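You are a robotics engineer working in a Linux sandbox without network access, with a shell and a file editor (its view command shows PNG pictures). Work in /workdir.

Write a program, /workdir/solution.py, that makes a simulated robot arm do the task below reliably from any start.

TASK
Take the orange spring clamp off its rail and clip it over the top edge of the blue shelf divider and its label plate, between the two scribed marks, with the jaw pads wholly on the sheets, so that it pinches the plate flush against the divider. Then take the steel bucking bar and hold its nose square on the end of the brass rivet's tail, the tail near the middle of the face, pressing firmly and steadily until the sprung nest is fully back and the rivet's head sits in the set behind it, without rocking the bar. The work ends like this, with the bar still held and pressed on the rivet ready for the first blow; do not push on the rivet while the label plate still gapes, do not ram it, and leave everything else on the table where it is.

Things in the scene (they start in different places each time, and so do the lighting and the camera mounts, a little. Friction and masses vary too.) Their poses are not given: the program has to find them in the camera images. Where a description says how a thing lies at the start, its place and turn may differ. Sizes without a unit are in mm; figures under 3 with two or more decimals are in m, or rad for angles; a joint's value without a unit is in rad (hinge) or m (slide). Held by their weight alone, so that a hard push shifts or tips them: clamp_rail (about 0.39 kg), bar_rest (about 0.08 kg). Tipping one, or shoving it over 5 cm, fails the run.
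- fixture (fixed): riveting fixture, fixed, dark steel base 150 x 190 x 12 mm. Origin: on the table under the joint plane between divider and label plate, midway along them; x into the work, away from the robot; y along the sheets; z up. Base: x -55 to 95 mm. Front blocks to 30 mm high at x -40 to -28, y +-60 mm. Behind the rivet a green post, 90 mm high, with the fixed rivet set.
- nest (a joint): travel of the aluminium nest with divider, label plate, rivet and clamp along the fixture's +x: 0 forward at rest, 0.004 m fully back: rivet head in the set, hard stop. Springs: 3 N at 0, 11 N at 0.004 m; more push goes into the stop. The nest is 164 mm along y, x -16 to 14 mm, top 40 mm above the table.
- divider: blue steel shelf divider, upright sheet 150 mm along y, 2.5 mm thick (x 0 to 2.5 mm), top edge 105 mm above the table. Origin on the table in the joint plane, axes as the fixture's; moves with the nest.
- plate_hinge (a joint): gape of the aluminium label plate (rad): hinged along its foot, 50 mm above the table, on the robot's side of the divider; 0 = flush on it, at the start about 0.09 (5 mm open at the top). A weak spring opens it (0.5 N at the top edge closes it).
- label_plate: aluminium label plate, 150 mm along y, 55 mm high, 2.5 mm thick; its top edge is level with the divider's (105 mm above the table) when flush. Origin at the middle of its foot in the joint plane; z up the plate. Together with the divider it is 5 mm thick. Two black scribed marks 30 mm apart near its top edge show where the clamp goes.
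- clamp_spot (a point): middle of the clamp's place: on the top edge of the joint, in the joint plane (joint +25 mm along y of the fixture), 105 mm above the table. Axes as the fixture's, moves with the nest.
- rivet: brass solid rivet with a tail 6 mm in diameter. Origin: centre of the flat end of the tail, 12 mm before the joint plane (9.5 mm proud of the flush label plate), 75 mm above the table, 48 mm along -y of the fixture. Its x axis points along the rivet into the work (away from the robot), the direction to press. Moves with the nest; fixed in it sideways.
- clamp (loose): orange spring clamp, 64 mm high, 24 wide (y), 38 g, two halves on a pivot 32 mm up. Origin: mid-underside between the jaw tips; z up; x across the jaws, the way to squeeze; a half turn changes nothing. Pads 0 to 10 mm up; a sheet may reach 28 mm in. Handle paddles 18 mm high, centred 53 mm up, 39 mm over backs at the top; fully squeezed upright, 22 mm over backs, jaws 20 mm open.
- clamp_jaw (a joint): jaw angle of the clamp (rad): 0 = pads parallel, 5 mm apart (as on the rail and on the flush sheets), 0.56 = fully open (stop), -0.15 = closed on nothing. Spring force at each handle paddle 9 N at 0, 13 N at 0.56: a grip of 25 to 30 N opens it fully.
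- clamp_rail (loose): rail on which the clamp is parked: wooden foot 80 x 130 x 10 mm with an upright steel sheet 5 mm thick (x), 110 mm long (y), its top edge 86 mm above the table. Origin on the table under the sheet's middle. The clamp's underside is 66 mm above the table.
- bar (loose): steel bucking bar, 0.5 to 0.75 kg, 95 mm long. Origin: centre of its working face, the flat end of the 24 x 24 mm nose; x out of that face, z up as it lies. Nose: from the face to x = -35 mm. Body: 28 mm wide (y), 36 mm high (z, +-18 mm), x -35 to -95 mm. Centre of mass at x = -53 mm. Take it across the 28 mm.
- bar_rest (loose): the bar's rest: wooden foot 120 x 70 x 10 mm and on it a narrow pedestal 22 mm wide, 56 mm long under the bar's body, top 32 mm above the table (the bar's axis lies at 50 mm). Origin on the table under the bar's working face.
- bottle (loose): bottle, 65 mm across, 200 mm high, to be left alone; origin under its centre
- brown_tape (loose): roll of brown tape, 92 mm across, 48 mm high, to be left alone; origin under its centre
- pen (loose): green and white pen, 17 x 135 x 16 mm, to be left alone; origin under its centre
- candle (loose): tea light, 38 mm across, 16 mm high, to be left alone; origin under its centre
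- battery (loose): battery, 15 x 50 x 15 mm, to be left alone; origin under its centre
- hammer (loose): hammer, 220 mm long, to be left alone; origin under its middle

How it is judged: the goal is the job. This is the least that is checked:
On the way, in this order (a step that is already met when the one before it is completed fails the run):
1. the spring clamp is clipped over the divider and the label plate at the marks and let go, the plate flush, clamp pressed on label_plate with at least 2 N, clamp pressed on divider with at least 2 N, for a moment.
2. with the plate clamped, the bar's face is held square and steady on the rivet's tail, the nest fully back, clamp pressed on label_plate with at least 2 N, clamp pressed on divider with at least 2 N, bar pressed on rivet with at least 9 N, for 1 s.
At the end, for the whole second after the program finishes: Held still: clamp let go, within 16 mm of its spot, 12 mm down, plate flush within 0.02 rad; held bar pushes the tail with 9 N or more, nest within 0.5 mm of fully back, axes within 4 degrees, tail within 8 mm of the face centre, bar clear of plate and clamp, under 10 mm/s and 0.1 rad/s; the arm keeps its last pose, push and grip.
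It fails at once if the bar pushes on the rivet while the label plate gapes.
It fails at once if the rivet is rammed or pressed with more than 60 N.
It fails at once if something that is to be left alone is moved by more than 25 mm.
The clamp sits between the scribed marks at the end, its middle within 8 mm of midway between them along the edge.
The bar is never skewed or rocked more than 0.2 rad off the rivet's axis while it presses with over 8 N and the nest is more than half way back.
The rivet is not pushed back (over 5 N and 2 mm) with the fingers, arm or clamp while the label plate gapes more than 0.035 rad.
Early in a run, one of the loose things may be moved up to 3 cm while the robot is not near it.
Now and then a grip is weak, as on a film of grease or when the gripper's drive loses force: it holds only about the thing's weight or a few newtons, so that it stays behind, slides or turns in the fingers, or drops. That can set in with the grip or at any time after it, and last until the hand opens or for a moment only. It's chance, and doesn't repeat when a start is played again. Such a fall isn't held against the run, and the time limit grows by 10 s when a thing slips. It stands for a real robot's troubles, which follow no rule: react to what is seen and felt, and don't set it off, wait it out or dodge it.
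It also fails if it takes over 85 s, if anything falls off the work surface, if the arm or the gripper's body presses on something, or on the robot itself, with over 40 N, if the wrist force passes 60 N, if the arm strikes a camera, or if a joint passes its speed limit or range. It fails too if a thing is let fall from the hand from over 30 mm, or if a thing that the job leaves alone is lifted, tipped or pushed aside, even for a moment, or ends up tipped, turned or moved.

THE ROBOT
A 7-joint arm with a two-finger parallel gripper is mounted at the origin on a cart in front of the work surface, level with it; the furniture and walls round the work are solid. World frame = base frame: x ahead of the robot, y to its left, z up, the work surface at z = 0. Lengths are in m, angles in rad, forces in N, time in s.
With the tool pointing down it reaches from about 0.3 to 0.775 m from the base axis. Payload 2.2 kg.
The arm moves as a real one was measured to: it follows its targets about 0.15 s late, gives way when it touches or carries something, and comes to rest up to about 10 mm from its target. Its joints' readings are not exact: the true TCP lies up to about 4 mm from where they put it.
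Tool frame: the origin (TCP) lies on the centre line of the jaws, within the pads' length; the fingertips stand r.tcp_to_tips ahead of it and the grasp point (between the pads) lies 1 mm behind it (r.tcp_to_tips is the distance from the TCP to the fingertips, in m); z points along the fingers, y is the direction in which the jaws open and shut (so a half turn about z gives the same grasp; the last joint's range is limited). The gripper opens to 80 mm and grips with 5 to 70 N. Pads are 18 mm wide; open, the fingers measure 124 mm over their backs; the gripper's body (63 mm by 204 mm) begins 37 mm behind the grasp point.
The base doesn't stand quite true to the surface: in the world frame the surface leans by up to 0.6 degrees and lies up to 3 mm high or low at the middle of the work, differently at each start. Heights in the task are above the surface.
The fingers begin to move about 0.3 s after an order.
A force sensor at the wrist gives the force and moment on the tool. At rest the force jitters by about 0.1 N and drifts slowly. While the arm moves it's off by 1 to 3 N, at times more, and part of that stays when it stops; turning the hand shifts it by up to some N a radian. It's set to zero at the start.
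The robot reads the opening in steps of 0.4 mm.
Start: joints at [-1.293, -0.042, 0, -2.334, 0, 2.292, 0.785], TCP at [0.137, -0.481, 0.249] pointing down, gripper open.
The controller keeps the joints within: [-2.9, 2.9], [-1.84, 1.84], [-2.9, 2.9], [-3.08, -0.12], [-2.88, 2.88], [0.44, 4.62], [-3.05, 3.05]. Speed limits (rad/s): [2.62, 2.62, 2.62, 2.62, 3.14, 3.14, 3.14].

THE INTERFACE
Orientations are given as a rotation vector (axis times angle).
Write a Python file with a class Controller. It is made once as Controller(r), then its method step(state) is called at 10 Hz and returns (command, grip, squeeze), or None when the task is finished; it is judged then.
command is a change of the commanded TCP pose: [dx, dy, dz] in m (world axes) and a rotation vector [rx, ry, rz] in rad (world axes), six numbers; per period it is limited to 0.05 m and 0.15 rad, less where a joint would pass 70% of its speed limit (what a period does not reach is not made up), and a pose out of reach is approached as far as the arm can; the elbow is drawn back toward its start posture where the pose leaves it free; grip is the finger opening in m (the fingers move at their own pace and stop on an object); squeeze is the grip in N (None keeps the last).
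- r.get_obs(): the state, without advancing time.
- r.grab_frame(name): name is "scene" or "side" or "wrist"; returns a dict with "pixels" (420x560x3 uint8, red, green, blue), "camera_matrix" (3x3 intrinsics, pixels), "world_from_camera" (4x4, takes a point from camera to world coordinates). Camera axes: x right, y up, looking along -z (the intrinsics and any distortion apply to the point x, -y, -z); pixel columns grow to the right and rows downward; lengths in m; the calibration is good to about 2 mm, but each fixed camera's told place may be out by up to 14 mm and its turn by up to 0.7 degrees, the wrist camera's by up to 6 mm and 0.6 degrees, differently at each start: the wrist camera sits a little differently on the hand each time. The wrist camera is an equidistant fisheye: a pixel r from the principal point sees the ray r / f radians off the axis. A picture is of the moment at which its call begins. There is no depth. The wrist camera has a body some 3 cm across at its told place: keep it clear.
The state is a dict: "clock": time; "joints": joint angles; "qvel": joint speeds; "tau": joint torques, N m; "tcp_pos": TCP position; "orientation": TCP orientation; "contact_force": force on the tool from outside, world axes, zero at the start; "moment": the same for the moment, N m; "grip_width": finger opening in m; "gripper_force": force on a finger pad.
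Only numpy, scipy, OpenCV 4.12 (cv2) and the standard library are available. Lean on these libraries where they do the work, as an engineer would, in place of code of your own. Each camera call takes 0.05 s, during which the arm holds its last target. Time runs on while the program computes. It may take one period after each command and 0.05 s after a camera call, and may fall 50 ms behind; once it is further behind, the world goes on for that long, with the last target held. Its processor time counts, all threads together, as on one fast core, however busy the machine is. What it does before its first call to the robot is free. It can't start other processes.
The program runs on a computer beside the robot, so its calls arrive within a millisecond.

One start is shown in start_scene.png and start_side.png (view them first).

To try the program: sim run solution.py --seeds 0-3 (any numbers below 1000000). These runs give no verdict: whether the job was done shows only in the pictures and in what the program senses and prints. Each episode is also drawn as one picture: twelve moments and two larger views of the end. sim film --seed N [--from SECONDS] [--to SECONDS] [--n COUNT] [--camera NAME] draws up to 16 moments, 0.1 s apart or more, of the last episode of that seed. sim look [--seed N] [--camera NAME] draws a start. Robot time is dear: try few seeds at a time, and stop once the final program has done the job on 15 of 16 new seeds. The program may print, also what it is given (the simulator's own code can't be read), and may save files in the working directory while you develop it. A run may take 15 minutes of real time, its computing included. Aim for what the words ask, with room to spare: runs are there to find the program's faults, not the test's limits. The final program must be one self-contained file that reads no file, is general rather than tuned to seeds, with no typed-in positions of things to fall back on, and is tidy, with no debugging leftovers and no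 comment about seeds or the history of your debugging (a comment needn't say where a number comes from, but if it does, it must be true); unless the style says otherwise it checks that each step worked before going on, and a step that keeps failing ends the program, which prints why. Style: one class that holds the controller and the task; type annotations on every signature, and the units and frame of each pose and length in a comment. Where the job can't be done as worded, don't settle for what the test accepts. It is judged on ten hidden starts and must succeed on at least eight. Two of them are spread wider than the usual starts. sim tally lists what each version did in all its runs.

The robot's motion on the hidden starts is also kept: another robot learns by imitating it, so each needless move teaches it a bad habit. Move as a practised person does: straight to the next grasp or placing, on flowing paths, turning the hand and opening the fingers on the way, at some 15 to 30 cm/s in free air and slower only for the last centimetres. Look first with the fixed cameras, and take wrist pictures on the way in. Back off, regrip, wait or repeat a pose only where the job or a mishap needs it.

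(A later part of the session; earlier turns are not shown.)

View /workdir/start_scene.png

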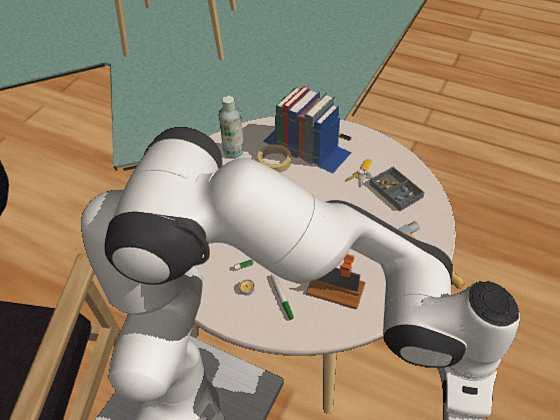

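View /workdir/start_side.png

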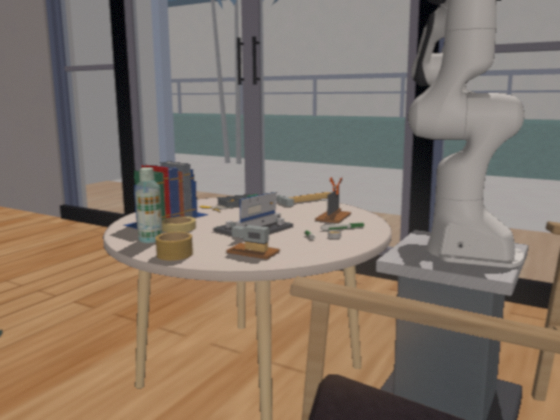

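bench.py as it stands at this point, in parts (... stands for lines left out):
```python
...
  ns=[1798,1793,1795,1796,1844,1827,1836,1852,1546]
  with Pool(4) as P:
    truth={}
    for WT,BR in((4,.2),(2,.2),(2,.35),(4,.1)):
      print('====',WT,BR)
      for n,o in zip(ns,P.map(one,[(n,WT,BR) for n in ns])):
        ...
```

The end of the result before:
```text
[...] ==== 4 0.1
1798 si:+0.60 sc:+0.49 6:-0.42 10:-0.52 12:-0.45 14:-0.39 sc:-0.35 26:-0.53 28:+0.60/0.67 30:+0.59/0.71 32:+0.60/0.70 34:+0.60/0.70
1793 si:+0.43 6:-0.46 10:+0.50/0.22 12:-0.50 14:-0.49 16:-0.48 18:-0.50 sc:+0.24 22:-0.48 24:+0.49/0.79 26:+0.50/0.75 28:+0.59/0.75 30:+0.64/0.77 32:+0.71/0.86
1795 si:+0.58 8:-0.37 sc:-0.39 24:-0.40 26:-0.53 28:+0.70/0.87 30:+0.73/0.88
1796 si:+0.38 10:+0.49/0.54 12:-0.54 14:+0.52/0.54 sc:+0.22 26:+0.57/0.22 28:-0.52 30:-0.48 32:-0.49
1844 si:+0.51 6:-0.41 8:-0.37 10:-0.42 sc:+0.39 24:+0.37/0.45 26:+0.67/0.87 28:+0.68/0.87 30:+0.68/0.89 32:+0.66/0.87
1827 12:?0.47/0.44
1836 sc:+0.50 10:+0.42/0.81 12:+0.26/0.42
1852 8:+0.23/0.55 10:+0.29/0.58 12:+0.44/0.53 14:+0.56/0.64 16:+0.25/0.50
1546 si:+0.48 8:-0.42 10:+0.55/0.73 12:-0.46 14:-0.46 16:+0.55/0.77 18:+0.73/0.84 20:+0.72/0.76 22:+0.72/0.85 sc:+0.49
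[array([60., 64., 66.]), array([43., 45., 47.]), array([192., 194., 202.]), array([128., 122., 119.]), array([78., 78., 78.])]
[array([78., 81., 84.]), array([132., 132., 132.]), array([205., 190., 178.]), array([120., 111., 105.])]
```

```bash
cd /workdir; python3 - <<'E'
from edit import *
sub("        logs = np.log([COLOURS[material]","    def _outline(",'''        logs = np.log([COLOURS[material] for material in MATERIALS])
        table = np.zeros((len(logs), len(logs), 4), np.float32)
        for i, j in permutations(range(len(logs)), 2):
            difference = logs[i] - logs[j]
            hue = difference - difference.mean()
            strength = np.linalg.norm(hue)
            if strength > 0.2:
                table[i, j, :3] = hue / strength / min(0.75 * strength, 0.3)
            elif MATERIALS[j] == "other":
                continue
            elif abs(difference.mean()) > 0.5:
                table[i, j, :3] = np.sign(difference.mean()) / 1.2 + 30 * hue
            else:
                table[i, j] = (1.5, 1.5, 1.5, 1)
        return table

''')
rep('''Hue is used where it differs, since shadows leave it alone; otherwise brightness.''','''Hue is used where it differs, since shadows leave it alone; otherwise brightness. A fourth
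        number is 1 where either of the two may be the brighter.''')
rep("import product","import permutations, product")
sub('''        key = np.einsum("nsc''',"        offsets = steps",'''        key = np.einsum("nsc,nc->ns", log, contrast[:, :3])
        wide, narrow = (np.clip(np.maximum(drop, -drop * contrast[:, 3:]), 0, 1)
                        for drop in (key[:, 1:-5] - key[:, 5:-1], 1.5 * (key[:, 2:-4] - key[:, 4:-2])))
        slope = np.linalg.norm(rgb[:, 2:] - rgb[:, :-2], axis=2)
        before, here, after = slope[:, 1:-3], slope[:, 2:-2], slope[:, 3:-1]
        peak = (here >= before) & (here > after) & clear[:, 1:-5] & clear[:, 5:-1]
        strength = peak * here / (here + 15) * wide * narrow
''')
rep("darker = np.full(points.shape, -1 / 1.2, np.float32)","darker = np.tile(np.float32([-0.8, -0.8, -0.8, 0]), (len(points), 1))")
sub("        counts = masks.sum(1","\n        margin = round","")
sub("        windows = sliding_window_view(","        side = 2 * margin",'''        windows = sliding_window_view(np.concatenate([tints, [np.sum(tints ** 2, 0), clear]], dtype=np.float32),
                                      (height, width), (1, 2))
        windows = windows[:, ::stride, ::stride].reshape(5, -1, height * width).swapaxes(1, 2)
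        *sums, squares, counts = masks @ windows        # each by yaw and shift, over what can be seen
        *drawn_sums, drawn_squares = np.concatenate([templates, [np.sum(templates ** 2, 0)]]) @ windows[4]
        counts += 1
        shared = np.sum(templates @ windows[:3] - np.multiply(sums, drawn_sums) / counts, 0)
        spread = ((squares - np.sum(np.square(sums), 0) / counts + 0.02 * counts)
                  * (drawn_squares - np.sum(np.square(drawn_sums), 0) / counts + 0.02 * counts))
        scores = shared / np.sqrt(spread) * np.minimum(1, 0.15 + 1.25 * counts / masks.sum(1, keepdims=True))
        scores += 0.03 * (np.cos(yaws)[:, None] - 1)    # of two likely ways round, the one facing away
''')
rep("WT=4;BR=.2","WT=3;BR=.2")
rep("for WT,BR in((4,.2),(2,.2),(2,.35),(4,.1))","for WT,BR in((3,.2),(3,.12))","bench.py")
E
OMP_NUM_THREADS=1 python3 bench.py
```

```text
==== 3 0.2
1798 si:+0.56 sc:+0.42 6:-0.44 12:+0.43/0.86 26:+0.55/0.71 28:+0.56/0.70 30:+0.56/0.71 32:+0.58/0.72 34:+0.58/0.72
1793 si:+0.40 6:-0.43 10:+0.55/0.83 12:+0.52/0.84 24:+0.52/0.78 26:+0.54/0.76 28:+0.53/0.75 30:+0.61/0.77 32:+0.59/0.86
1795 si:+0.53 6:-0.42 8:-0.35 26:-0.47 28:+0.71/0.86 30:+0.67/0.88
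1796 si:+0.38 10:+0.49/0.78 12:+0.60/0.67 14:+0.53/0.70 24:+0.24/0.16 26:+0.61/0.69 28:+0.63/0.77 30:+0.62/0.80 32:+0.58/0.79
1844 si:+0.44 6:-0.46 8:-0.36 10:-0.38 sc:+0.26 26:+0.66/0.86 28:+0.66/0.85 30:+0.62/0.90 32:+0.61/0.87
1827 10:+0.42/0.65 12:+0.51/0.76 14:+0.28/0.85 16:+0.27/0.61
1836 sc:+0.44 8:+0.30/0.79 10:+0.48/0.82 12:+0.43/0.84
1852 si:+0.22 sc:+0.27 8:+0.26/0.47 10:+0.49/0.83 12:+0.51/0.81 14:+0.57/0.85 16:+0.40/0.72 26:+0.21/0.73
1546 si:+0.44 8:+0.51/0.79 10:+0.57/0.79 16:+0.60/0.76 18:+0.66/0.85 20:+0.69/0.75 22:+0.67/0.84 sc:+0.47
==== 3 0.12
1798 si:+0.59 sc:+0.44 6:-0.42 12:+0.42/0.86 26:+0.52/0.27 28:+0.59/0.70 30:+0.56/0.71 32:+0.58/0.72 34:+0.59/0.72
1793 si:+0.39 6:-0.43 8:+0.20/0.36 10:+0.55/0.83 12:+0.52/0.84 sc:+0.19 24:+0.52/0.78 26:+0.54/0.76 28:+0.53/0.75 30:+0.65/0.77 32:+0.67/0.86
1795 si:+0.53 6:-0.39 sc:+0.32 26:+0.64/0.65 28:+0.73/0.86 30:+0.69/0.88
1796 si:+0.36 10:+0.49/0.77 12:+0.61/0.67 14:+0.54/0.70 sc:+0.18 26:+0.60/0.69 28:+0.60/0.77 30:+0.57/0.80 32:+0.53/0.79
1844 si:+0.43 6:-0.43 10:+0.44/0.64 sc:+0.28 26:+0.62/0.86 28:+0.65/0.85 30:+0.63/0.90 32:+0.62/0.87
1827 8:+0.25/0.74 10:+0.43/0.65 12:+0.41/0.76
1836 sc:+0.46 10:+0.49/0.82 12:+0.46/0.84
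1852 8:+0.25/0.47 10:+0.47/0.83 12:+0.52/0.81 14:+0.65/0.85 16:+0.28/0.72
1546 si:+0.44 8:+0.43/0.79 10:+0.66/0.79 16:+0.66/0.74 18:+0.65/0.85 20:+0.68/0.75 22:+0.70/0.84 sc:+0.44
```

```bash
cd /workdir; cp solution.py v1.py; python3 - <<'E'
from edit import *
rep("WT=3;BR=.2\n","");rep("* WT)","* 3)");rep("* BR]","* 0.16]")
rep("def _tints(log: Array, view: Record)","def _tints(log: Array)")
s=open('solution.py').read().replace("self.white[view.camera], view)","self.white[view.camera])").replace("logs - logs[0], view)","logs - logs[0])");open('solution.py','w').write(s)
rep('"other": (100, 100, 100)','"other": (130, 130, 132)')
sub("GAPE = 0.09","PERIOD = 0.1",'''HAND_BODY = ((-0.032, 0.032), (-0.102, 0.102), (-0.11, -0.038))     # x, y, z ranges, tool frame
CAMERA_RADIUS = 0.018

GAPE = 0.09                             # label plate's angle before it is clamped
CLAMP_SPOT = (0.0, 0.025, 0.105)        # fixture frame
RIVET_TAIL = (-0.012, -0.048, 0.075)    # fixture frame, nest forward
NEST_TRAVEL = 0.004
RAIL_TOP = 0.086                        # rail frame
CLAMP_ON_RAIL = 0.066                   # clamp origin above the rail's
CLAMP_GRASP = 0.054                     # TCP above the clamp's origin
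CLAMP_PIVOT = 0.032                     # above the clamp's origin
CLAMP_DEPTH = 0.0143                    # sheets' top edge above the clipped clamp's origin
CLAMP_SINK = 0.004                      # the clamp moves this far out of the hand as it is squeezed
JAW_OPEN, JAW_CLIPPED, JAW_SHUT = 0.56, -0.08, -0.15
BAR_ON_REST = 0.050                     # bar origin above the rest's
BAR_GRASP = (-0.056, 0.0, 0.0)          # TCP in the bar's frame
BAR_SAG = 0.007                         # the arm gives this much under the bar
PRESS_FORCE = 18.0
ATTEMPTS = 6                            # mishaps after which the job is given up

''')
rep('''WRIST_LIMIT = 2.93 ''','''WRIST_LIMIT = 2.94 ''')
sub("    def __init__(","    def _servo(",'''    def __init__(self, r: Any) -> None:
        cv2.setNumThreads(1)
        self.robot = r
        self.contrast = self._contrast_table()
        self.fixture = self._thing("fixture", self._fixture_boxes(GAPE), sure=0.44)
        self.rail = self._thing("rail", RAIL, sure=0.6)
        self.rest = self._thing("rest", REST, sure=0.76)
        self.clamp = self._thing("clamp", self._clamp_boxes(0.0))
        self.bar = self._thing("bar", BAR)
        self._stack(self.clamp, self.rail, CLAMP_ON_RAIL)
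        self._stack(self.bar, self.rest, BAR_ON_REST)
        self.things = [self.fixture, self.rail, self.clamp, self.rest, self.bar]
        self.finger = self._shape(FINGER)
        self.pads = Record(pose=None, cov=None)     # pose: the tool in the wrist camera's frame
        self.white = dict.fromkeys(CAMERAS, np.log(COLOURS["table"]))      # the table's log colour
        x, y = np.meshgrid(np.arange(0.2, 0.86, 0.01), np.arange(-0.5, 0.51, 0.01))
        self.grid = np.dstack([x, y, np.full_like(x, 0.01)])    # world points just above the table
        self.reachable = (np.hypot(x, y) > REACH[0]) & (np.hypot(x, y) < REACH[1])
        self.bare = np.zeros(x.shape, bool)         # where the wrist camera has seen bare table
        self.state: dict[str, Any] = {}
        self.reference = np.zeros(6)                # station the hand should be at
        self.recent: list[Array] = []               # the last three of those
        self.commanded = np.zeros(6)                # station last sent to the arm
        self.trim = np.zeros(6)                     # integral correction to it
        self.error = np.zeros(6)                    # what is integrated
        self.rubbing = np.zeros(7)                  # which way each joint last turned, -1 to 1
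        self.speed = 0.0                            # m/s along the present path
        self.opening, self.squeeze = 0.08, 45.0
        self.job = self._job()

    def step(self, state: dict[str, Any]) -> Optional[Command]:
        self.state = state
        try:
            return next(self.job, None)
        except RuntimeError as reason:
            self._say(f"Giving up: {reason}.")
            return None

    def _say(self, text: str) -> None:
        print(f"{self.state['clock']:5.1f} s  {text}")

    # ------------------------------------------------------------------ the job
    # Each step returns None if it worked, or else what went wrong, and then leaves the hand empty.

    def _job(self) -> Steps:
        self.reference = self._station(self._tool(), 0.0)
        self.recent, self.commanded = [self.reference.copy()] * 3, self.reference.copy()
        self._survey()
        clipped, trouble = False, None
        for _ in range(ATTEMPTS):
            if trouble and clipped:
                yield from self._find(self.bar)
                clipped = self._still_clipped()
            if not clipped:
                if trouble:
                    yield from self._find(self.clamp)
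                trouble = self._misclipped()
                if trouble:
                    trouble = (yield from self._take_clamp()) or (yield from self._clip_clamp())
                clipped = not trouble
            if clipped:
                trouble = (yield from self._take_bar()) or (yield from self._press_bar())
            if not trouble:
                return
            self._say(f"Trying again: {trouble}.")
        raise RuntimeError(f"after {ATTEMPTS} attempts, {trouble}")

    def _survey(self) -> None:
        """Rough places from the side camera, bettered by the scene camera where it sees them."""
        for camera in ("side", "scene"):
            self._look_from(camera, [self.rail, self.rest, self.fixture])
        if self.rail.pose is None:
            raise RuntimeError("the fixed cameras do not show the clamp's rail")

    def _take_clamp(self) -> Steps:
        """Grasp the clamp by its paddles and squeeze it open."""
        up = self.clamp.pose[2, :3]                 # the world's z in the clamp's frame
        if abs(up[0]) > 0.7:
            return (yield from self._stand_clamp_up())
        lean = np.arctan2(up[1], up[2])             # a fallen clamp: the hand takes part of its lean
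        paddles = self._pose([0, 0, CLAMP_GRASP], roll=-0.6 * lean if abs(lean) > 0.2 else 0.0)
        grasps = [paddles @ self._pose(yaw=turn) @ DOWN for turn in (np.pi / 2, -np.pi / 2)]
        self.opening, self.squeeze = 0.06, 45.0
        trouble = yield from self._reach(self.clamp, grasps, [self.rail, self.clamp, self.fixture, self.rest])
        if trouble:
            return trouble
        self.opening = 0.0
        self._look_from("scene", [self.fixture, self.rest])
        yield from self._await_fingers()
        if not 0.019 < self.state["grip_width"] < 0.024 or self._limp():
            yield from self._open()
            return "the clamp was not squeezed open"
        self._attach(self.clamp, self._pose([0, 0, -CLAMP_SINK]))
        self._set_jaw(JAW_OPEN)
        return None

    def _stand_clamp_up(self) -> Steps:
        """A clamp on its back hides a paddle: take it by the pivot and stand it on its jaws."""
        up = self.clamp.pose[2, :3]
        pivot = self._pose([0, 0, CLAMP_PIVOT], pitch=0.5 * np.arctan2(up[0], up[2]))
        self.opening, self.squeeze = 0.05, 30.0
        trouble = yield from self._reach(self.clamp, [pivot @ self._pose(yaw=turn) @ DOWN for turn in (0, np.pi)],
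                                         [self.clamp])
        if trouble:
            return trouble
        self.opening = 0.0
        yield from self._await_fingers()
        self._attach(self.clamp, np.eye(4))
        self.clamp.home = None
        yield from self._put_down(self.clamp)
        return "the clamp had to be stood up first"

    def _clip_clamp(self) -> Steps:
        """Carry the open clamp to the marks, lower it over both sheets and let it close."""
        if self.fixture.pose is None:               # not yet seen: look beside the rail, or short of the rest
            beyond = self.rest.pose[:3, 3] if self.rest.pose is not None else self.rail.pose[:3, 3] * [1, -1, 1]
            self.fixture.pose = self._pose((self.rail.pose[:3, 3] + beyond) / 2)
        goal = None

        def route(start: Array) -> list[Array]:
            nonlocal goal
            goal = self._choose(self._seats(np.linalg.inv(self.clamp.pose)), goal, self.fixture.fixed)
            above = self._raised(goal, 0.065)
            lift = np.r_[start[:2], max(above[2], start[2] + 0.002), start[3:]]
            return [lift, above, goal]

        trouble = yield from self._follow(route, [0.045, 0.035], [self.clamp, self.fixture, self.rest],
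                                          needs=self.fixture, tolerance=0.0015)
        if trouble:
            yield from self._put_down(self.clamp)
            return trouble
        self._look_from("scene", [self.rest])
        yield from self._open()
        self._detach(self.clamp, self._pose([0, 0, CLAMP_SINK]))
        self._set_jaw(JAW_CLIPPED)
        view = self._view("wrist")
        self._track(view, self.fixture)
        self.clamp.fixed = self._acquire(view, self.clamp, [self.clamp.pose], 0.003, 0.04)
        return self._misclipped()

    def _seats(self, grasp: Array) -> list[Array]:
        """World TCP poses, for a TCP pose in the clamp's frame, that hold it open round the sheets."""
        seat = np.add(CLAMP_SPOT, [-0.0005, 0, -CLAMP_DEPTH - CLAMP_SINK])      # fixture frame
        return [self.fixture.pose @ self._pose(seat, turn) @ grasp for turn in (0, np.pi)]

    def _misclipped(self) -> Optional[str]:
        """What is wrong with the clamp's place on the sheets, as last seen."""
        if not (self.clamp.fixed and self.fixture.fixed):
            return "the clamp is not seen on the sheets"
        seen = np.linalg.inv(self.fixture.pose) @ self.clamp.pose
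        across, along, height = seen[:3, 3] - CLAMP_SPOT
        place = f"{1000 * along:+.1f} mm along the edge and {-1000 * height:.1f} mm down"
        if abs(across) > 0.005 or abs(along) > 0.0035 or not 0.0125 < -height < 0.029 or seen[2, 2] < 0.99:
            return f"the clamp sits {place}"
        self.fixture.shape = self._shape(self._fixture_boxes(0.0))
        self._say(f"The clamp is on, {place} from its spot.")
        return None

    def _still_clipped(self) -> bool:
        """False only if the wrist camera should see the clamp on the sheets and does not."""
        fit = self._fit_thing(self._view("wrist"), self.clamp, self.clamp.pose, self._doubt(0.002, 0.02), (5, 3))
        return fit.visible < 40 or fit.share > 0.5

    def _take_bar(self) -> Steps:
        """Grasp the bar's body from above at its centre of mass."""
        if self.bar.pose is None:                   # not yet seen: look across the fixture from the rail
            self._place(self.rest, self._pose(self.rail.pose[:3, 3] * [1, -1, 1]))
        grasps = [self._pose(BAR_GRASP, roll=k * np.pi / 2) @ DOWN for k in range(4)]
        grasp = min(grasps, key=lambda option: (self.bar.pose @ option)[2, 2])
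        self.opening, self.squeeze = 0.056, 70.0
        trouble = yield from self._reach(self.bar, [grasp], [self.fixture, self.rest, self.bar])
        if trouble:
            return trouble
        self.opening = 0.0
        yield from self._await_fingers()
        if not 0.025 < self.state["grip_width"] < 0.039 or self._limp():
            yield from self._open()
            return "the bar was not gripped firmly"
        self._attach(self.bar, np.eye(4))
        self.trim[2] += BAR_SAG
        return None

    def _on_rivet(self, gap: float, rise: float = 0.0) -> Array:
        """Station that holds the bar's face square, `gap` before the rivet's tail and `rise` above it."""
        face = np.add(RIVET_TAIL, [-gap, 0, rise])                              # fixture frame
        tools = [self.fixture.pose @ self._pose(face, roll=k * np.pi / 2) @ np.linalg.inv(self.bar.pose)
                 for k in range(4)]
        return self._station(min(tools, key=lambda tool: tool[2, 2]), 0.0)

    def _press_bar(self) -> Steps:
        """Bring the bar up to the rivet, push the nest home and hold it there."""
        height = self._safe_height(self.reference, self._on_rivet(0.055), self.reference[2] + 0.05)

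        def route(start: Array) -> list[Array]:
            before = self._on_rivet(0.055)
            before[2] = max(before[2] + 0.015, height - 0.01)
            return [np.r_[start[:2], height, start[3:]], before, self._on_rivet(0.03), self._on_rivet(0.004)]

        trouble = yield from self._follow(route, [0.04, 0.04, 0.012], [self.bar, self.fixture],
                                          needs=self.fixture, tolerance=0.004)
        trouble = trouble or (yield from self._push())
        if trouble:
            yield from self._put_down(self.bar)
        return trouble

    def _push(self) -> Steps:
        """Build up the push along the rivet, then keep the arm's target still and check the hold."""
        axis, touching = self.fixture.pose[:3, 0], self._on_rivet(0.0)
        unloaded = [np.array(self.state["contact_force"])]
        trouble, since = "the push did not become steady", None
        for tick in range(90):
            travel = (self.state["tcp_pos"] - touching[:3]) @ axis
            if travel < -0.002:
                unloaded.append(np.array(self.state["contact_force"]))
            force = (np.median(unloaded, axis=0) - self.state["contact_force"]) @ axis
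            if tick % 4 == 3:
                self._look([self.bar])
            slipping = self._slipping() or travel > NEST_TRAVEL + 0.004
            if slipping or (force > 8 and travel < -0.003) or force > 2 * PRESS_FORCE:
                trouble = "the bar slid in the fingers" if slipping else "the bar met something other than the rivet"
                break
            if since is None or force < PRESS_FORCE - 4:
                since = self.state["clock"] if force > PRESS_FORCE - 1.5 else None
                self.reference[:3] += axis * np.clip(0.0004 * (PRESS_FORCE + 1 - force), 0, 0.003 if force > 2.5 else 0.0015)
                yield self._servo(free=axis)
            elif self.state["clock"] < since + 1.4:
                yield np.zeros(6), self.opening, self.squeeze
            else:
                tool = self._tool()
                held = np.linalg.inv(self.fixture.pose @ self._pose(RIVET_TAIL)) @ tool @ self.bar.pose
                skew, off = np.arccos(min(1.0, held[0, 0])), np.hypot(*held[1:3, 3])
                report = (f"{force:.0f} N, {1000 * held[0, 3]:.1f} mm back, {1000 * off:.1f} mm off centre, "
                          f"{np.degrees(skew):.1f} degrees off square")
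                if skew < 0.055 and off < 0.006 and held[0, 3] > NEST_TRAVEL / 2:
                    self._say(f"The bar is on the rivet: {report}.")
                    return None
                trouble = f"the bar sat badly ({report})"
                break
        self.reference[:3] -= axis * ((self.reference[:3] - touching[:3]) @ axis + 0.015)
        self.recent = [self.reference.copy()] * 3
        for _ in range(3):
            yield self._servo(free=axis)
        return trouble

    def _reach(self, thing: Record, grasps: list[Array], watch: list[Record]) -> Steps:
        """Go over a thing and down to the handiest of its grasps (TCP poses in its frame)."""
        goal = None

        def route(start: Array) -> list[Array]:
            nonlocal goal
            goal = self._choose([thing.pose @ grasp for grasp in grasps], goal, thing.fixed)
            goal[2] = max(goal[2], self._table_height(goal) + 0.016)
            above = np.r_[goal[:2], max(goal[2] + 0.1, 0.19), goal[3:]]
            if start[2] < above[2] - 0.005:
                return [np.r_[start[:2], above[2] + 0.005, start[3:]], above, goal]
            middle = (start + above) / 2
            if np.linalg.norm(start[:2] - above[:2]) > 0.3:     # swing round the robot's base
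                middle[:2] *= max(1.0, 0.45 / np.linalg.norm(middle[:2]))
            return [middle, above, goal]

        rounding = [0.3 if self.reference[2] > 0.23 else 0.025, 0.07]
        return (yield from self._follow(route, rounding, watch, needs=thing, tolerance=0.003))

    def _choose(self, tools: list[Array], before: Optional[Array], exact: bool) -> Array:
        """The station, of these world TCP poses, that the wrist can turn to and that is nearest.

        One chosen `before` is kept if it can be. A place that is not `exact` needs more margin.
        """
        def cost(tool: Array) -> float:
            turn = abs(self._wrist_station(tool)[3] - np.arctan2(tool[1, 3], tool[0, 3]) - np.pi / 4)
            total = abs(self._wrist_station(tool)[3] - (self.reference if before is None else before)[3])
            if before is None and tool[2, 2] > -0.95:           # tilted: mind the camera and the hand's body
                total += 100 * max(0.0, 0.04 - self._clearance(tool)) - 3 * tool[2, 0]
            return total + 20 * (turn > WRIST_LIMIT - (0.0 if exact else 0.18))

        return self._wrist_station(min(tools, key=cost))

    def _wrist_station(self, tool: Array) -> Array:
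        """Station of a world TCP pose, its yaw within the last joint's range."""
        return self._station(tool, np.arctan2(tool[1, 3], tool[0, 3]) + np.pi / 4)

    # ------------------------------------------------------------------ mishaps

    def _limp(self) -> bool:
        return self.state["gripper_force"] < 0.4 * self.squeeze

    def _slipping(self) -> Optional[str]:
        """What is wrong with the grip on the held thing. One small shift is only followed."""
        for thing in self.things:
            if thing.held:
                moved = np.linalg.inv(thing.gripped) @ thing.pose
                shift = np.linalg.norm(self._apply(moved, np.linalg.inv(thing.pose)[:3, 3])
                                       - np.linalg.inv(thing.pose)[:3, 3])
                if abs(self.state["grip_width"] - thing.width) > 0.003 or self._limp():
                    return f"the grip on the {thing.name} gave way"
                if thing.misses > 1 or thing.slides > 1 or shift > 0.006 or np.trace(moved[:3, :3]) < 2.98:
                    return f"the {thing.name} slid in the fingers"
        return None

    def _put_down(self, thing: Record) -> Steps:
        """Free the hand for a fresh grip: leave the thing where it is supported, else on bare table."""
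        yield from self._halt()
        if thing is self.clamp and thing.width < 0.024:
            self._set_jaw(np.interp(self.state["grip_width"], [0.0215, 0.039, 0.0435], [JAW_OPEN, 0, JAW_SHUT]))
        if self.state["grip_width"] > 0.015 and self._refind_held(thing) and not self._supported(thing):
            goal = self._parking(thing)
            height = self._safe_height(self.reference, goal, max(self.reference[2], goal[2] + 0.03))

            def route(start: Array) -> list[Array]:
                return [np.r_[start[:2], height + 0.001, start[3:]], np.r_[goal[:2], height, goal[3:]],
                        self._parking_at(thing, goal)]

            yield from self._follow(route, [0.02, 0.02], [thing], tolerance=0.002, careful=False)
        yield from self._open()
        self._detach(thing, np.eye(4))
        thing.fixed = False

    def _refind_held(self, thing: Record) -> bool:
        """Find a thing that has slid or turned between the pads."""
        view = self._view("wrist")
        turned = [view.tool @ self._pose(pitch=pitch) @ thing.pose for pitch in np.arange(-1.5, 1.51, 0.1)]
        shifts = np.array(list(product(np.arange(-0.03, 0.031, 0.002), [0], np.arange(-0.016, 0.031, 0.002))))
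        return self._relocate(view, thing, [(pose, shifts @ view.tool[:3, :3].T) for pose in turned])

    def _supported(self, thing: Record) -> bool:
        """Whether the held thing may be let go where it is."""
        pose = self._tool() @ thing.pose
        if thing is self.clamp:
            for sheet, top in ((self.rail, RAIL_TOP), (self.fixture, CLAMP_SPOT[2])):
                if sheet.pose is not None:
                    x, y, z = self._apply(np.linalg.inv(sheet.pose), pose[:3, 3])
                    if abs(x) < 0.006 and abs(y) < 0.05 and top - 0.03 < z < top - 0.003:
                        return True
        return thing.home is not None and np.linalg.norm(
            self._apply(pose, thing.shape.centre[-1]) - self._apply(thing.home, thing.shape.centre[-1])) < 0.008

    def _parking(self, thing: Record) -> Array:
        """The nearest station that sets the held thing on bare table with room round the hand."""
        room = 0.01 * cv2.distanceTransform((self.bare & self.reachable).astype(np.uint8), cv2.DIST_L2, 3)
        here = self._parking_at(thing, self.reference)
        lying = self._apply(self._station_pose(here) @ thing.pose, thing.shape.corners.reshape(-1, 3))
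        cells = np.round((lying[:, :2] - here[:2]) / 0.01).astype(int)
        least = np.min([np.roll(room, (-row, -column), (0, 1)) for column, row in cells], axis=0)
        distance = np.linalg.norm(self.grid[..., :2] - here[:2], axis=2)
        fits = (least > 0.012) & (room > 0.038) & (np.linalg.norm(self.grid, axis=2) > 0.34)
        for point in self.grid[fits][np.argsort(distance[fits])[:240:2]]:
            goal = self._parking_at(thing, np.r_[point, here[3:]])
            if self._clearance(self._station_pose(goal)) > 0.015:
                return goal
        raise RuntimeError(f"there is no room to put the {thing.name} down")

    def _parking_at(self, thing: Record, station: Array) -> Array:
        """Station with the same x and y that stands the clamp, or lays the bar, on the table."""
        tool = self._station_pose(station)
        axes = (tool @ thing.pose)[:3, :3]
        sides = np.c_[axes[:, 1:], -axes[:, 1:]]
        up = axes[:, 2] if thing is self.clamp else sides[:, sides[2].argmax()]
        tool[:3, :3] = Rotation.align_vectors([0, 0, 1], up)[0].as_matrix() @ tool[:3, :3]
        lowest = self._apply(tool @ thing.pose, thing.shape.corners)[..., 2].min()
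        return self._raised(self._station(tool, station[3]), self._table_height(station) - lowest)

    def _find(self, thing: Record) -> Steps:
        """Look from above for a thing that is not where it was meant to be."""
        last = self._apply(thing.pose, thing.shape.centre[-1])
        self.opening = 0.07
        for dx, dy, height in ((0, 0, 0.19), (0, 0, 0.3), (-0.1, 0, 0.24), (0.1, 0, 0.24), (0, 0.12, 0.24), (0, -0.12, 0.24)):
            bearing, radius = np.arctan2(last[1] + dy, last[0] + dx), np.hypot(last[0] + dx, last[1] + dy)
            radius = np.clip(radius, 0.34, 0.72)
            goal = np.array([radius * np.cos(bearing), radius * np.sin(bearing), height, self.reference[3], 0, 0])
            yield from self._follow(lambda start: [np.r_[start[:2], max(start[2], height) + 0.001, start[3:]], goal],
                                    [0.02], [], tolerance=0.02, careful=False)
            view = self._view("wrist")
            for other in (self.fixture, self.rail, self.rest):
                if other.fixed:
                    self._track(view, other)
            if self._find_clamp(view) if thing is self.clamp else self._find_bar(view, last + [dx, dy, 0]):
                return
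        raise RuntimeError(f"the {thing.name} cannot be found")

    def _find_clamp(self, view: Record) -> bool:
        """Seek the clamp on either sheet, then on the table wherever something is reddish."""
        for sheet, top, jaw in ((self.rail, RAIL_TOP, 0.0), (self.fixture, CLAMP_SPOT[2], JAW_CLIPPED)):
            if sheet.pose is not None:
                self._set_jaw(jaw)
                shifts = np.array(list(product([-0.002, 0, 0.002], np.arange(-0.06, 0.061, 0.003),
                                               np.arange(-0.03, 0.0, 0.003)))) @ sheet.pose[:3, :3].T
                if self._relocate(view, self.clamp, [(sheet.pose @ self._pose([0, 0, top], roll=roll), shifts)
                                                     for roll in np.arange(-0.8, 0.81, 0.2)]):
                    return True
        self._set_jaw(JAW_SHUT)
        redness = cv2.GaussianBlur(self._plan(view).tints[..., 1], (0, 0), 1.0)
        peaks = (redness > 0.4) & (redness == cv2.dilate(redness, np.ones((5, 5)))) & self.reachable
        spots = [*self.grid[peaks][np.argsort(-redness[peaks])[:3]], self.clamp.pose[:3, 3]]
        ways = [self._pose(roll=np.pi / 2), self._pose(pitch=1.33), np.eye(4)]      # on its side, back, jaws
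        return any(self._relocate(view, self.clamp, self._fallen(self.clamp, spot, ways, 0.03)) for spot in spots)

    def _find_bar(self, view: Record, last: Array) -> bool:
        """Seek the bar where it was let go, on its rest, then on the table round the world point `last`."""
        shifts = np.array(list(product(np.arange(-0.015, 0.016, 0.003), np.arange(-0.009, 0.01, 0.003), [0])))
        known = [self.bar.pose, self.rest.pose @ self._pose([0, 0, BAR_ON_REST])]
        near = [(pose @ self._pose(yaw=yaw), shifts @ pose[:3, :3].T) for pose in known for yaw in (-0.15, 0, 0.15)]
        return (self._relocate(view, self.bar, near) or self._relocate(
            view, self.bar, self._fallen(self.bar, last, [np.eye(4), self._pose(roll=np.pi / 2)], 0.1)))

    def _fallen(self, thing: Record, spot: Array, ways: list[Array], radius: float) -> list[tuple[Array, Array]]:
        """World poses, each with shifts to try, of a thing on the table within `radius` of a world point."""
        steps = np.arange(-radius, radius + 1e-6, 0.004)
        shifts = np.array(list(product(steps, steps, [0])))
        guesses = []
        for way, yaw in product(ways, np.arange(0, 2 * np.pi, np.pi / 16)):
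            pose = self._pose(yaw=yaw) @ way
            corners = self._apply(pose, thing.shape.corners).reshape(-1, 3)
            pose[:3, 3] = np.r_[spot[:2] - corners[:, :2].mean(0), self._table_height(spot) - corners[:, 2].min()]
            guesses.append((pose, shifts))
        return guesses

    # ------------------------------------------------------------------ room round the hand

    def _table_height(self, point: Array) -> float:
        """World z of the table under a world point."""
        ground = next((thing.pose for thing in (self.fixture, self.rail) if thing.fixed), np.eye(4))
        return float(ground[2, 3] - ground[:2, 2] @ (point[:2] - ground[:2, 3]))

    def _clearance(self, tool: Array) -> float:
        """Least distance from the hand's body, its camera and what it holds to the standing things."""
        body = np.array(list(product(*(np.linspace(*span, count) for span, count in zip(HAND_BODY, (4, 11, 2))))))
        held = [self._apply(thing.pose, thing.shape.point[::6]) for thing in self.things if thing.held]
        points = self._apply(tool, np.vstack([np.linalg.inv(self.pads.pose)[:3, 3], body, *held]))
        least = 1.0
        for thing in self.things:
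            if thing.pose is not None and not thing.held and thing.pose[2, 3] + 0.03 * (thing.shape.half.max() > 0.05) > 0.025:
                local = self._apply(np.linalg.inv(thing.pose), points)[:, None] - thing.shape.centre
                outside = np.abs(np.einsum("pbj,bji->pbi", local, thing.shape.axes)) - thing.shape.half
                distances = np.linalg.norm(np.maximum(outside, 0), axis=2).min(1)
                least = min(least, distances[0] - CAMERA_RADIUS, distances.min())
        return least

    def _safe_height(self, start: Array, end: Array, lowest: float) -> float:
        """The lowest TCP height, from `lowest` up, at which the hand can pass between two stations."""
        count = 2 + int(np.linalg.norm((end - start) * self._metric()) / 0.025)
        for height in np.arange(lowest, 0.23, 0.015):
            way = np.linspace(start, end, count)
            way[:, 2] = height
            needed = min(0.02, *(self._clearance(self._station_pose(way[k])) - 0.003 for k in (0, -1)))
            if needed > 0.004 and all(self._clearance(self._station_pose(station)) > needed for station in way[1:-1]):
                return float(height)
        return max(lowest, 0.23)

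    # ------------------------------------------------------------------ motion

''')
rep("        turning = np.linalg.pinv(jacobian) @ (self.reference - self.recent[-1])\n","        turning = np.linalg.pinv(jacobian) @ (self.reference - self.recent[-1])\n")
sub("    def _follow(","    @staticmethod\n    def _metric",'''    def _follow(self, route: Callable[[Array], list[Array]], rounding: list[float], watch: list[Record],
                needs: Optional[Record] = None, tolerance: float = 0.003, careful: bool = True) -> Steps:
        """Move through the stations that `route` gives for a start, while the wrist camera corrects them.

        Corners are rounded by `rounding` (m). The last is not passed without a fresh fix on `needs`.
        A `careful` move stops, and returns why, when a grip slips; any move stops at a bump.
        """
        corners = np.array([self.reference, *route(self.reference)])
        calm = np.array(self.state["contact_force"])
        place, waited = 0.0, 0
        for tick in count():
            duration = PERIOD
            if watch and tick % 2:
                self._look(watch)
                duration += CAMERA_TIME
            trouble = self._slipping() if careful else None
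            if np.linalg.norm(self.state["contact_force"] - calm) > 18:
                trouble = "the hand bumped into something"
            if waited > 15:
                trouble = f"the wrist camera does not find the {needs.name}"
            if trouble:
                yield from self._halt()
                return trouble
            shift = np.array(route(corners[0])) - corners[1:]
            size = np.abs(shift * self._metric()).max()
            if size > 0.3:                          # the other way round after all: set out afresh
                corners, place = np.array([self.reference, *route(self.reference)]), 0.0
                self.speed = min(self.speed, 0.05)
            else:
                corners[1:] += shift * min(1.0 if size < 0.002 else 0.6, 0.015 / max(size, 1e-9))
            path, gate = self._rounded(corners, rounding)
            arc = np.r_[0, np.cumsum(np.linalg.norm(np.diff(path, axis=0) * self._metric(), axis=1) + 1e-9)]
            done = np.interp(place, np.arange(len(arc)), arc)
            ready = needs is None or (needs.fixed and self.state["clock"] - needs.seen_at < 0.8 and size < 0.012)
            end = arc[-1] if ready or done > arc[gate] + 0.001 else arc[gate]
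            self.speed = min(self.speed + ACCELERATION * duration, self._top_speed(path, arc, done, end))
            if done > arc[gate] and end - done > 0.012 and (needs or not careful):
                leg = corners[-1, :3] - corners[-2, :3]         # on the last leg, let the hand get in line
                astray = np.linalg.norm(np.cross(self.state["tcp_pos"] - corners[-1, :3], leg))
                astray = max(0.0, astray / (np.linalg.norm(leg) + 1e-9) - tolerance)
                self.speed = min(self.speed, max(0.012, 0.06 + 4.0 * (end - done - 0.02) - 12.0 * astray))
            done = min(end, done + self.speed * duration)
            place = np.interp(done, arc, np.arange(len(arc)))
            self.reference = np.array([np.interp(done, arc, column) for column in path.T])
            yield self._servo()
            if done >= arc[-1]:
                break
            waited += done >= end and not (needs.fixed and size >= 0.012)
        self.speed = 0.0
        for _ in range(8):
            measured = self._station(self._tool(), self.reference[3])
            if np.linalg.norm((self.reference - measured) * self._metric(0.05)) < tolerance:
                break
            yield self._servo()
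        return self._slipping() if careful else None

    def _top_speed(self, path: Array, arc: Array, done: float, end: float) -> float:
        """Speed allowed `done` m along a path by its bends ahead and by a stop at `end` m."""
        lengths = np.diff(arc)
        headings = np.diff(path, axis=0) * self._metric() / lengths[:, None]
        bends = np.linalg.norm(np.diff(headings, axis=0), axis=1) * 2 / (lengths[1:] + lengths[:-1])
        ahead = arc[1:-1] - done
        speeds = np.sqrt(ACCELERATION / (bends + 1e-6) + 2 * ACCELERATION * np.abs(ahead))
        return min(0.018 + 2.3 * max(end - done, 0), speeds[ahead > 0].min(initial=SPEED))

    def _halt(self) -> Steps:
        """Stop about where the hand is."""
        if self.speed > 0:
            self.reference, self.speed = self.recent[-2].copy(), 0.0
            for _ in range(2):
                yield self._servo()

''')
rep("import permutations, product","import count, permutations, product")
s=open('solution.py').read()
s=s.replace("np.linspace(*span, count) for span, count in zip","np.linspace(*span, n) for span, n in zip").replace("count = 2 + int(","samples = 2 + int(").replace("np.linspace(start, end, count)","np.linspace(start, end, samples)")
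s=s.replace("count = int(np.clip(round","samples = int(np.clip(round").replace("/ count - 1)","/ samples - 1)").replace("for j in range(count)]","for j in range(samples)]")
open('solution.py','w').write(s)
sub("    def _either_way(","    # ------------------------------------------------------------------ poses",'''    def _open(self) -> Steps:
        self.opening = max(0.056, self.state["grip_width"] + 0.015)
        yield from self._await_fingers()

''')
sub("    def _thing(","    @staticmethod\n    def _fixture_boxes",'''    def _thing(self, name: str, boxes: list[Box], sure: float = 1.0) -> Record:
        """What is known of a thing; `sure` is the colour match that the scene camera must reach."""
        shape = self._shape(boxes)
        return Record(
            name=name, boxes=boxes, shape=shape, sure=sure,
            laden=shape,        # its shape with what it carries at the start
            carrier=None,       # what it starts on, `height` m above that one's origin
            pose=None,          # in the world, or in the tool frame while held
            cov=None,           # of a twist in its own frame
            rough=0,            # rank of the fixed camera that placed it
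            fixed=False,        # whether the wrist camera follows it
            seen_at=0.0, seen_from=None, misses=0,      # last fix: time, world TCP pose; failures since
            held=False, slides=0,                       # slides: successive pictures in which it slid
            gripped=None, home=None, width=0.0)         # at the grip: pose in tool frame, in world; opening

    def _stack(self, thing: Record, carrier: Record, height: float) -> None:
        thing.carrier, thing.height = carrier, height
        carrier.laden = self._shape(carrier.boxes + [(material, np.add(centre, [0, 0, 1000 * height]), *others)
                                                     for material, centre, *others in thing.boxes])

    def _world(self, thing: Record, tool: Array) -> Array:
        return tool @ thing.pose if thing.held else thing.pose

    def _attach(self, thing: Record, shift: Array) -> None:
        """Note that a thing is gripped, and moved by `shift` (its own frame) in the gripping."""
        thing.home, thing.width = thing.pose, self.state["grip_width"]
        thing.pose = thing.gripped = np.linalg.inv(self._tool()) @ thing.pose @ shift
        thing.cov = self._doubt(0.0015, 0.02)
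        thing.held, thing.carrier, thing.slides, thing.misses = True, None, 0, 0

    def _detach(self, thing: Record, shift: Array) -> None:
        thing.pose, thing.held = self._tool() @ thing.pose @ shift, False
        if thing is self.bar:
            self.trim[2] -= BAR_SAG

    def _set_jaw(self, jaw: float) -> None:
        self.clamp.shape = self._shape(self._clamp_boxes(jaw))

    @staticmethod
    def _doubt(shift: float, turn: float) -> Array:
        """Covariance of a twist, from standard deviations in m and rad."""
        return np.diag(np.square(np.repeat([shift, turn], 3)))

''')
rep("tool=self._tool(state),\n","tool=self._tool(state), time=state[\"clock\"],\n")
sub("            if score > (0.45 if camera","    def _in_sight",'''            if score > (0.36 if camera == "side" else thing.sure):
                thing.rough = rank
                self._place(thing, pose)

    def _place(self, thing: Record, pose: Array) -> None:
        """Take a new pose for a thing, and for what it carries if that has no fix of its own."""
        thing.pose = pose
        for load in self.things:
            if load.carrier is thing and not load.fixed:
                load.pose = pose @ self._pose([0, 0, load.height])

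    def _look(self, things: list[Record]) -> None:
        """Take a wrist picture and follow the things in it; seek at most one that has no fix."""
        view = self._view("wrist")
        self._note_bare_table(view)
        may_search = True
        for thing in things:
            if thing.fixed:
                self._track(view, thing)
            if thing.fixed:
                continue
            if thing.carrier is not None and thing.carrier.fixed:
                places = np.arange(-0.042, 0.043, 0.007) if thing is self.clamp else [0.0]
                self._acquire(view, thing, [thing.carrier.pose @ self._pose([0, y, thing.height]) for y in places],
                              0.004, 0.015)
            elif thing in (self.clamp, self.bar):
                self._acquire(view, thing, [thing.pose], 0.006, 0.05) if thing.carrier is None else None
            elif may_search and self._in_sight(view, thing):
                may_search = False
                score, pose = self._search(view, thing, 0.2 if thing.rough or thing.seen_at else np.inf)
                if score > 0.35:
                    self._acquire(view, thing, [pose], 0.01, 0.015)

''')
rep("elif thing in (self.clamp, self.bar):\n                self._acquire(view, thing, [thing.pose], 0.006, 0.05) if thing.carrier is None else None","elif thing is self.clamp or thing is self.bar:\n                if thing.carrier is None:\n                    self._acquire(view, thing, [thing.pose], 0.006, 0.05)")
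sub("            x, y = np.meshgrid(np.arange(0.2, 0.86, 0.01), np.arange(-0.5, 0.51, 0.01))\n            points","            log = cv2.remap",'''            pixels = self._project(view, self._apply(np.linalg.inv(view.pose), self.grid))
            seen = cv2.remap(view.clear, pixels, None, cv2.INTER_NEAREST) > 0
''')
rep("seen & reachable &","seen & self.reachable &")
rep('''Record(points=points, tints=tints, seen=seen, table=table, reachable=reachable)
        return view.plan
''','''Record(pixels=pixels, tints=tints, seen=seen, table=table)
        return view.plan

    def _note_bare_table(self, view: Record) -> None:
        """Mark grid points that look like the table and have no edge near them."""
        plan = self._plan(view)
        relief = cv2.morphologyEx(np.ascontiguousarray(view.log[..., 1]), cv2.MORPH_GRADIENT, np.ones((15, 15)))
        near = np.linalg.norm(self.grid - view.pose[:3, 3], axis=2) > 0.18
        self.bare |= plan.table & near & (cv2.remap(relief, plan.pixels, None, cv2.INTER_NEAREST) < 0.07)
''')
s=open('solution.py').read().replace("plan.points","self.grid").replace("plan.reachable","self.reachable").replace("self._search_shape(thing), np.eye(4), self._plan(view)","thing.laden, self._plan(view)").replace("shape, base, plan =","shape, plan =").replace("shape, base, ","shape, ").replace("shape: Record, base: Array, ","shape: Record, ")
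open('solution.py','w').write(s)
sub("    def _search_shape(","    def _match(",'''    @staticmethod
    def _standing(shape: Record, point: Array, yaws: Array) -> Array:
        """World poses, turned by `yaws`, that put the shape's first box over a world point."""
        poses = np.tile(np.eye(4), (len(yaws), 1, 1))
        poses[:, :3, :3] = Rotation.from_rotvec(np.outer(yaws, [0, 0, 1])).as_matrix()
        poses[:, :2, 3] = point[:2] - poses[:, :2, :3] @ shape.centre[0]
        return poses

''')
s=open('solution.py').read().replace("self._lying(","self._standing(").replace("np.argsort(self._apply(base, shape.centre)[:, 2])","np.argsort(shape.centre[:, 2])");open('solution.py','w').write(s)
rep("(other.fixed or other is self.bar)","(other.fixed or other.carrier is not None)")
sub("            count = int(np.sum(edges.found","        return fit\n\n    def _fit_thing",'''            agree = edges.found & (np.abs(edges.offset - jacobian @ change) < 1.2)
            share = agree.sum() / max(1, edges.visible.sum())
            for facing in (np.abs(normals[:, :2]) > 0.7).T & edges.visible:     # long sides alone prove little
                if facing.sum() > 10:
                    share = min(share, agree[facing].mean() + 0.25)
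            fit = Record(pose=fit.pose @ self._twist(change), cov=np.linalg.inv(information), share=share,
                         count=int(agree.sum()), visible=int(edges.visible.sum()), total=len(points), edges=edges)
''')
rep("total=0, change=total)","total=0)")
sub("        thing.cov, thing.seen_from, thing.fixed","    def _measure_mount",'''        thing.cov, thing.fixed, thing.misses = fit.cov, True, 0
        thing.seen_at, thing.seen_from = view.time, view.tool

    def _acquire(self, view: Record, thing: Record, guesses: list[Array], spread: float, lean: float) -> bool:
        """Get a first fix from world poses good to about `spread` m and `lean` rad from level."""
        cov = np.diag(np.square([spread, spread, 0.004, lean, lean, 0.08]))
        if len(guesses) > 1:
            guesses = [max(guesses, key=lambda pose: self._fit_thing(view, thing, pose, cov, (6,)).count)]
        fit = self._fit_thing(view, thing, guesses[0], cov, (12, 8, 5, 3))
        good = fit.share > 0.62 and fit.count > 40 and fit.visible > 0.55 * fit.total
        if good:
            self._accept(view, thing, fit)
        return good

    def _track(self, view: Record, thing: Record) -> None:
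        """Update a fixed thing. Its doubt grows as the arm moves, for the joints' readings are inexact."""
        moved = np.linalg.inv(thing.seen_from) @ view.tool
        travel = np.linalg.norm(moved[:3, 3]) + 0.3 * Rotation.from_matrix(moved[:3, :3]).magnitude()
        travel = 0.0 if thing.held else min(travel, 0.4)
        pose = self._world(thing, view.tool)
        cov = thing.cov + self._doubt(0.0002 + 0.008 * travel, 0.001 + 0.015 * travel)
        fit = self._fit_thing(view, thing, pose, cov, (7, 3))
        if thing.held and fit.share < 0.8:
            loose = self._fit_thing(view, thing, pose, cov + self._sliding(thing.pose), (14, 8, 5, 3))
            slid = loose.share > max(0.6, fit.share + 0.2)
            fit, thing.slides = (loose, thing.slides + 1) if slid else (fit, 0)
        else:
            thing.slides = 0
        if fit.share > 0.5 and fit.count > 15:
            self._accept(view, thing, fit)
        elif fit.visible > 0.7 * fit.total and fit.visible > 20:
            thing.misses += 1
            if thing.misses > 1 and not thing.held and thing is not self.fixture:
                thing.fixed = False

    @staticmethod
    def _sliding(held: Array) -> Array:
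        """Covariance (own frame) of a thing at `held` (tool frame) that slides and turns between the pads."""
        x, y, z = held[:3, :3]
        moves = np.array([[*x, 0, 0, 0], [*z, 0, 0, 0], [*np.cross(y, held[:3, 3] @ held[:3, :3]), *y]])
        return moves.T @ np.diag(np.square([0.005, 0.005, 0.12])) @ moves

    def _relocate(self, view: Record, thing: Record, guesses: list[tuple[Array, Array]]) -> bool:
        """Get a fix from many guesses, each a world pose with world shifts to try."""
        camera, ranked = np.linalg.inv(view.pose), []
        soft = cv2.GaussianBlur(view.log, (0, 0), 1.5) * view.past_hand[..., None]
        for pose, shifts in guesses:
            points, normals, contrast = self._outline(view, thing, pose, alone=not thing.held)
            if len(points) < 25:
                continue
            keep = np.linspace(0, len(points) - 1, 48).astype(int)
            points = self._apply(camera @ pose, points[keep]) + (shifts @ camera[:3, :3].T)[:, None]
            aside = normals[keep] @ (camera @ pose)[:3, :3].T * np.linalg.norm(points.mean((0, 1))) * 3 / view.focal
            inside, outside = (cv2.remap(soft, self._project(view, points + side * aside), None, cv2.INTER_NEAREST)
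                               for side in (-1, 1))
            drop = np.einsum("snc,nc->sn", inside - outside, contrast[keep, :3])
            scores = (np.clip(np.maximum(drop, -drop * contrast[keep, 3]), 0, 1)
                      * ((inside[..., 0] > 1) & (outside[..., 0] > 1))).mean(1)
            ranked.append((scores.max(), self._pose(shifts[scores.argmax()]) @ pose))
        ranked.sort(key=lambda guess: -guess[0])
        cov = self._doubt(0.001, 0.02) + self._sliding(thing.pose) if thing.held else self._doubt(0.005, 0.1)
        fits = [self._fit_thing(view, thing, pose, cov, (8, 6, 4, 3)) for _, pose in ranked[:8]]
        fits = [fit for fit in fits if fit.share > 0.68 and fit.count > 25 and fit.visible > 0.6 * fit.total]
        if fits:
            self._accept(view, thing, max(fits, key=lambda fit: fit.count * fit.share))
            thing.carrier = None
        return bool(fits)

''')
rep("def _outline(self, view: Record, thing: Record, pose: Array) ->","def _outline(self, view: Record, thing: Record, pose: Array, alone: bool = False) ->")
rep('''scene = [(shape, np.eye(4))] + [(self.finger, own @ view.tool @ finger) for finger in view.fingers]
        for other in self.things:''','''scene = [(shape, np.eye(4))]
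        if not alone:
            scene += [(self.finger, own @ view.tool @ finger) for finger in view.fingers]
        for other in [] if alone else self.things:''')
rep("cov = np.diag(np.square([0.003] * 3 + [0.005] * 3))","cov = self._doubt(0.003, 0.005)")
E
sed 's/^CLAMP_DEPTH = 0.0143/CLAMP_DEPTH = 0.0220/' solution.py > deep.py; cat tail.py >> deep.py; sim run deep.py --seeds 3;  ./go.sh 4-6
```

```text
seed 3: ran (23.04 s, 0.14 s of it while the program computed)
  peaks (forces smoothed over 0.04 s; joint_speed as a share of its limit): {'wrist_N': 18.22, 'joint_speed': 0.34}
  printed:
     10.9 s  The clamp is on, +1.4 mm along the edge and 23.5 mm down from its spot.
     21.7 s  The bar is on the rivet: 18 N, 3.7 mm back, 1.3 mm off centre, 1.0 degrees off square.
    log d/r19087_2043.pkl
seed 3 drawn, picture: /workdir/pics/film_15_3.png
1 run
seed 4: ran (21.94 s, 0.19 s of it while the program computed)
  peaks (forces smoothed over 0.04 s; joint_speed as a share of its limit): {'wrist_N': 17.89, 'joint_speed': 0.4}
  printed:
     10.9 s  The clamp is on, -1.8 mm along the edge and 15.0 mm down from its spot.
     20.6 s  The bar is on the rivet: 18 N, 4.6 mm back, 1.4 mm off centre, 1.1 degrees off square.
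    log d/r19264_2067.pkl
seed 5: stopped at 49.91 s: the program stopped with an error, or used up its computing time (49.91 s, 1.41 s of it while the program computed)
  peaks (forces smoothed over 0.04 s; joint_speed as a share of its limit): {'wrist_N': 2.64, 'joint_speed': 0.23}
  printed:
    Traceback (most recent call last):
      File "/workdir/dbg.py", line 1259, in step
        _pk.dump((s.log, s.rec.fr, s.fits), open(n, 'wb')); return None
        ~~~~~~~~^^^^^^^^^^^^^^^^^^^^^^^^^^^^^^^^^^^^^^^^^^
    OSError: [Errno 27] File too large
     12.2 s  The clamp is on, -0.1 mm along the edge and 15.6 mm down from its spot.
     16.9 s  Trying again: the wrist camera does not find the bar.
     24.8 s  Trying again: the bar was not gripped firmly.
     30.7 s  Trying again: the bar was not gripped firmly.
     37.1 s  Trying again: the bar was not gripped firmly.
     43.5 s  Trying again: the bar was not gripped firmly.
     49.9 s  Trying again: the bar was not gripped firmly.
     49.9 s  Giving up: after 6 attempts, the bar was not gripped firmly.
    log d/r19382_2073.pkl
seed 6: ran (25.42 s, 0.12 s of it while the program computed)
  peaks (forces smoothed over 0.04 s; joint_speed as a share of its limit): {'wrist_N': 18.15, 'joint_speed': 0.32}
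  printed:
     13.7 s  The clamp is on, -0.5 mm along the edge and 15.3 mm down from its spot.
     24.1 s  The bar is on the rivet: 18 N, 4.6 mm back, 1.1 mm off centre, 1.0 degrees off square.
    log d/r19284_2070.pkl
seed 4 drawn, picture: /workdir/pics/film_18_4.png
seed 5 drawn, picture: /workdir/pics/film_18_5.png
seed 6 drawn, picture: /workdir/pics/film_18_6.png
3 run
```

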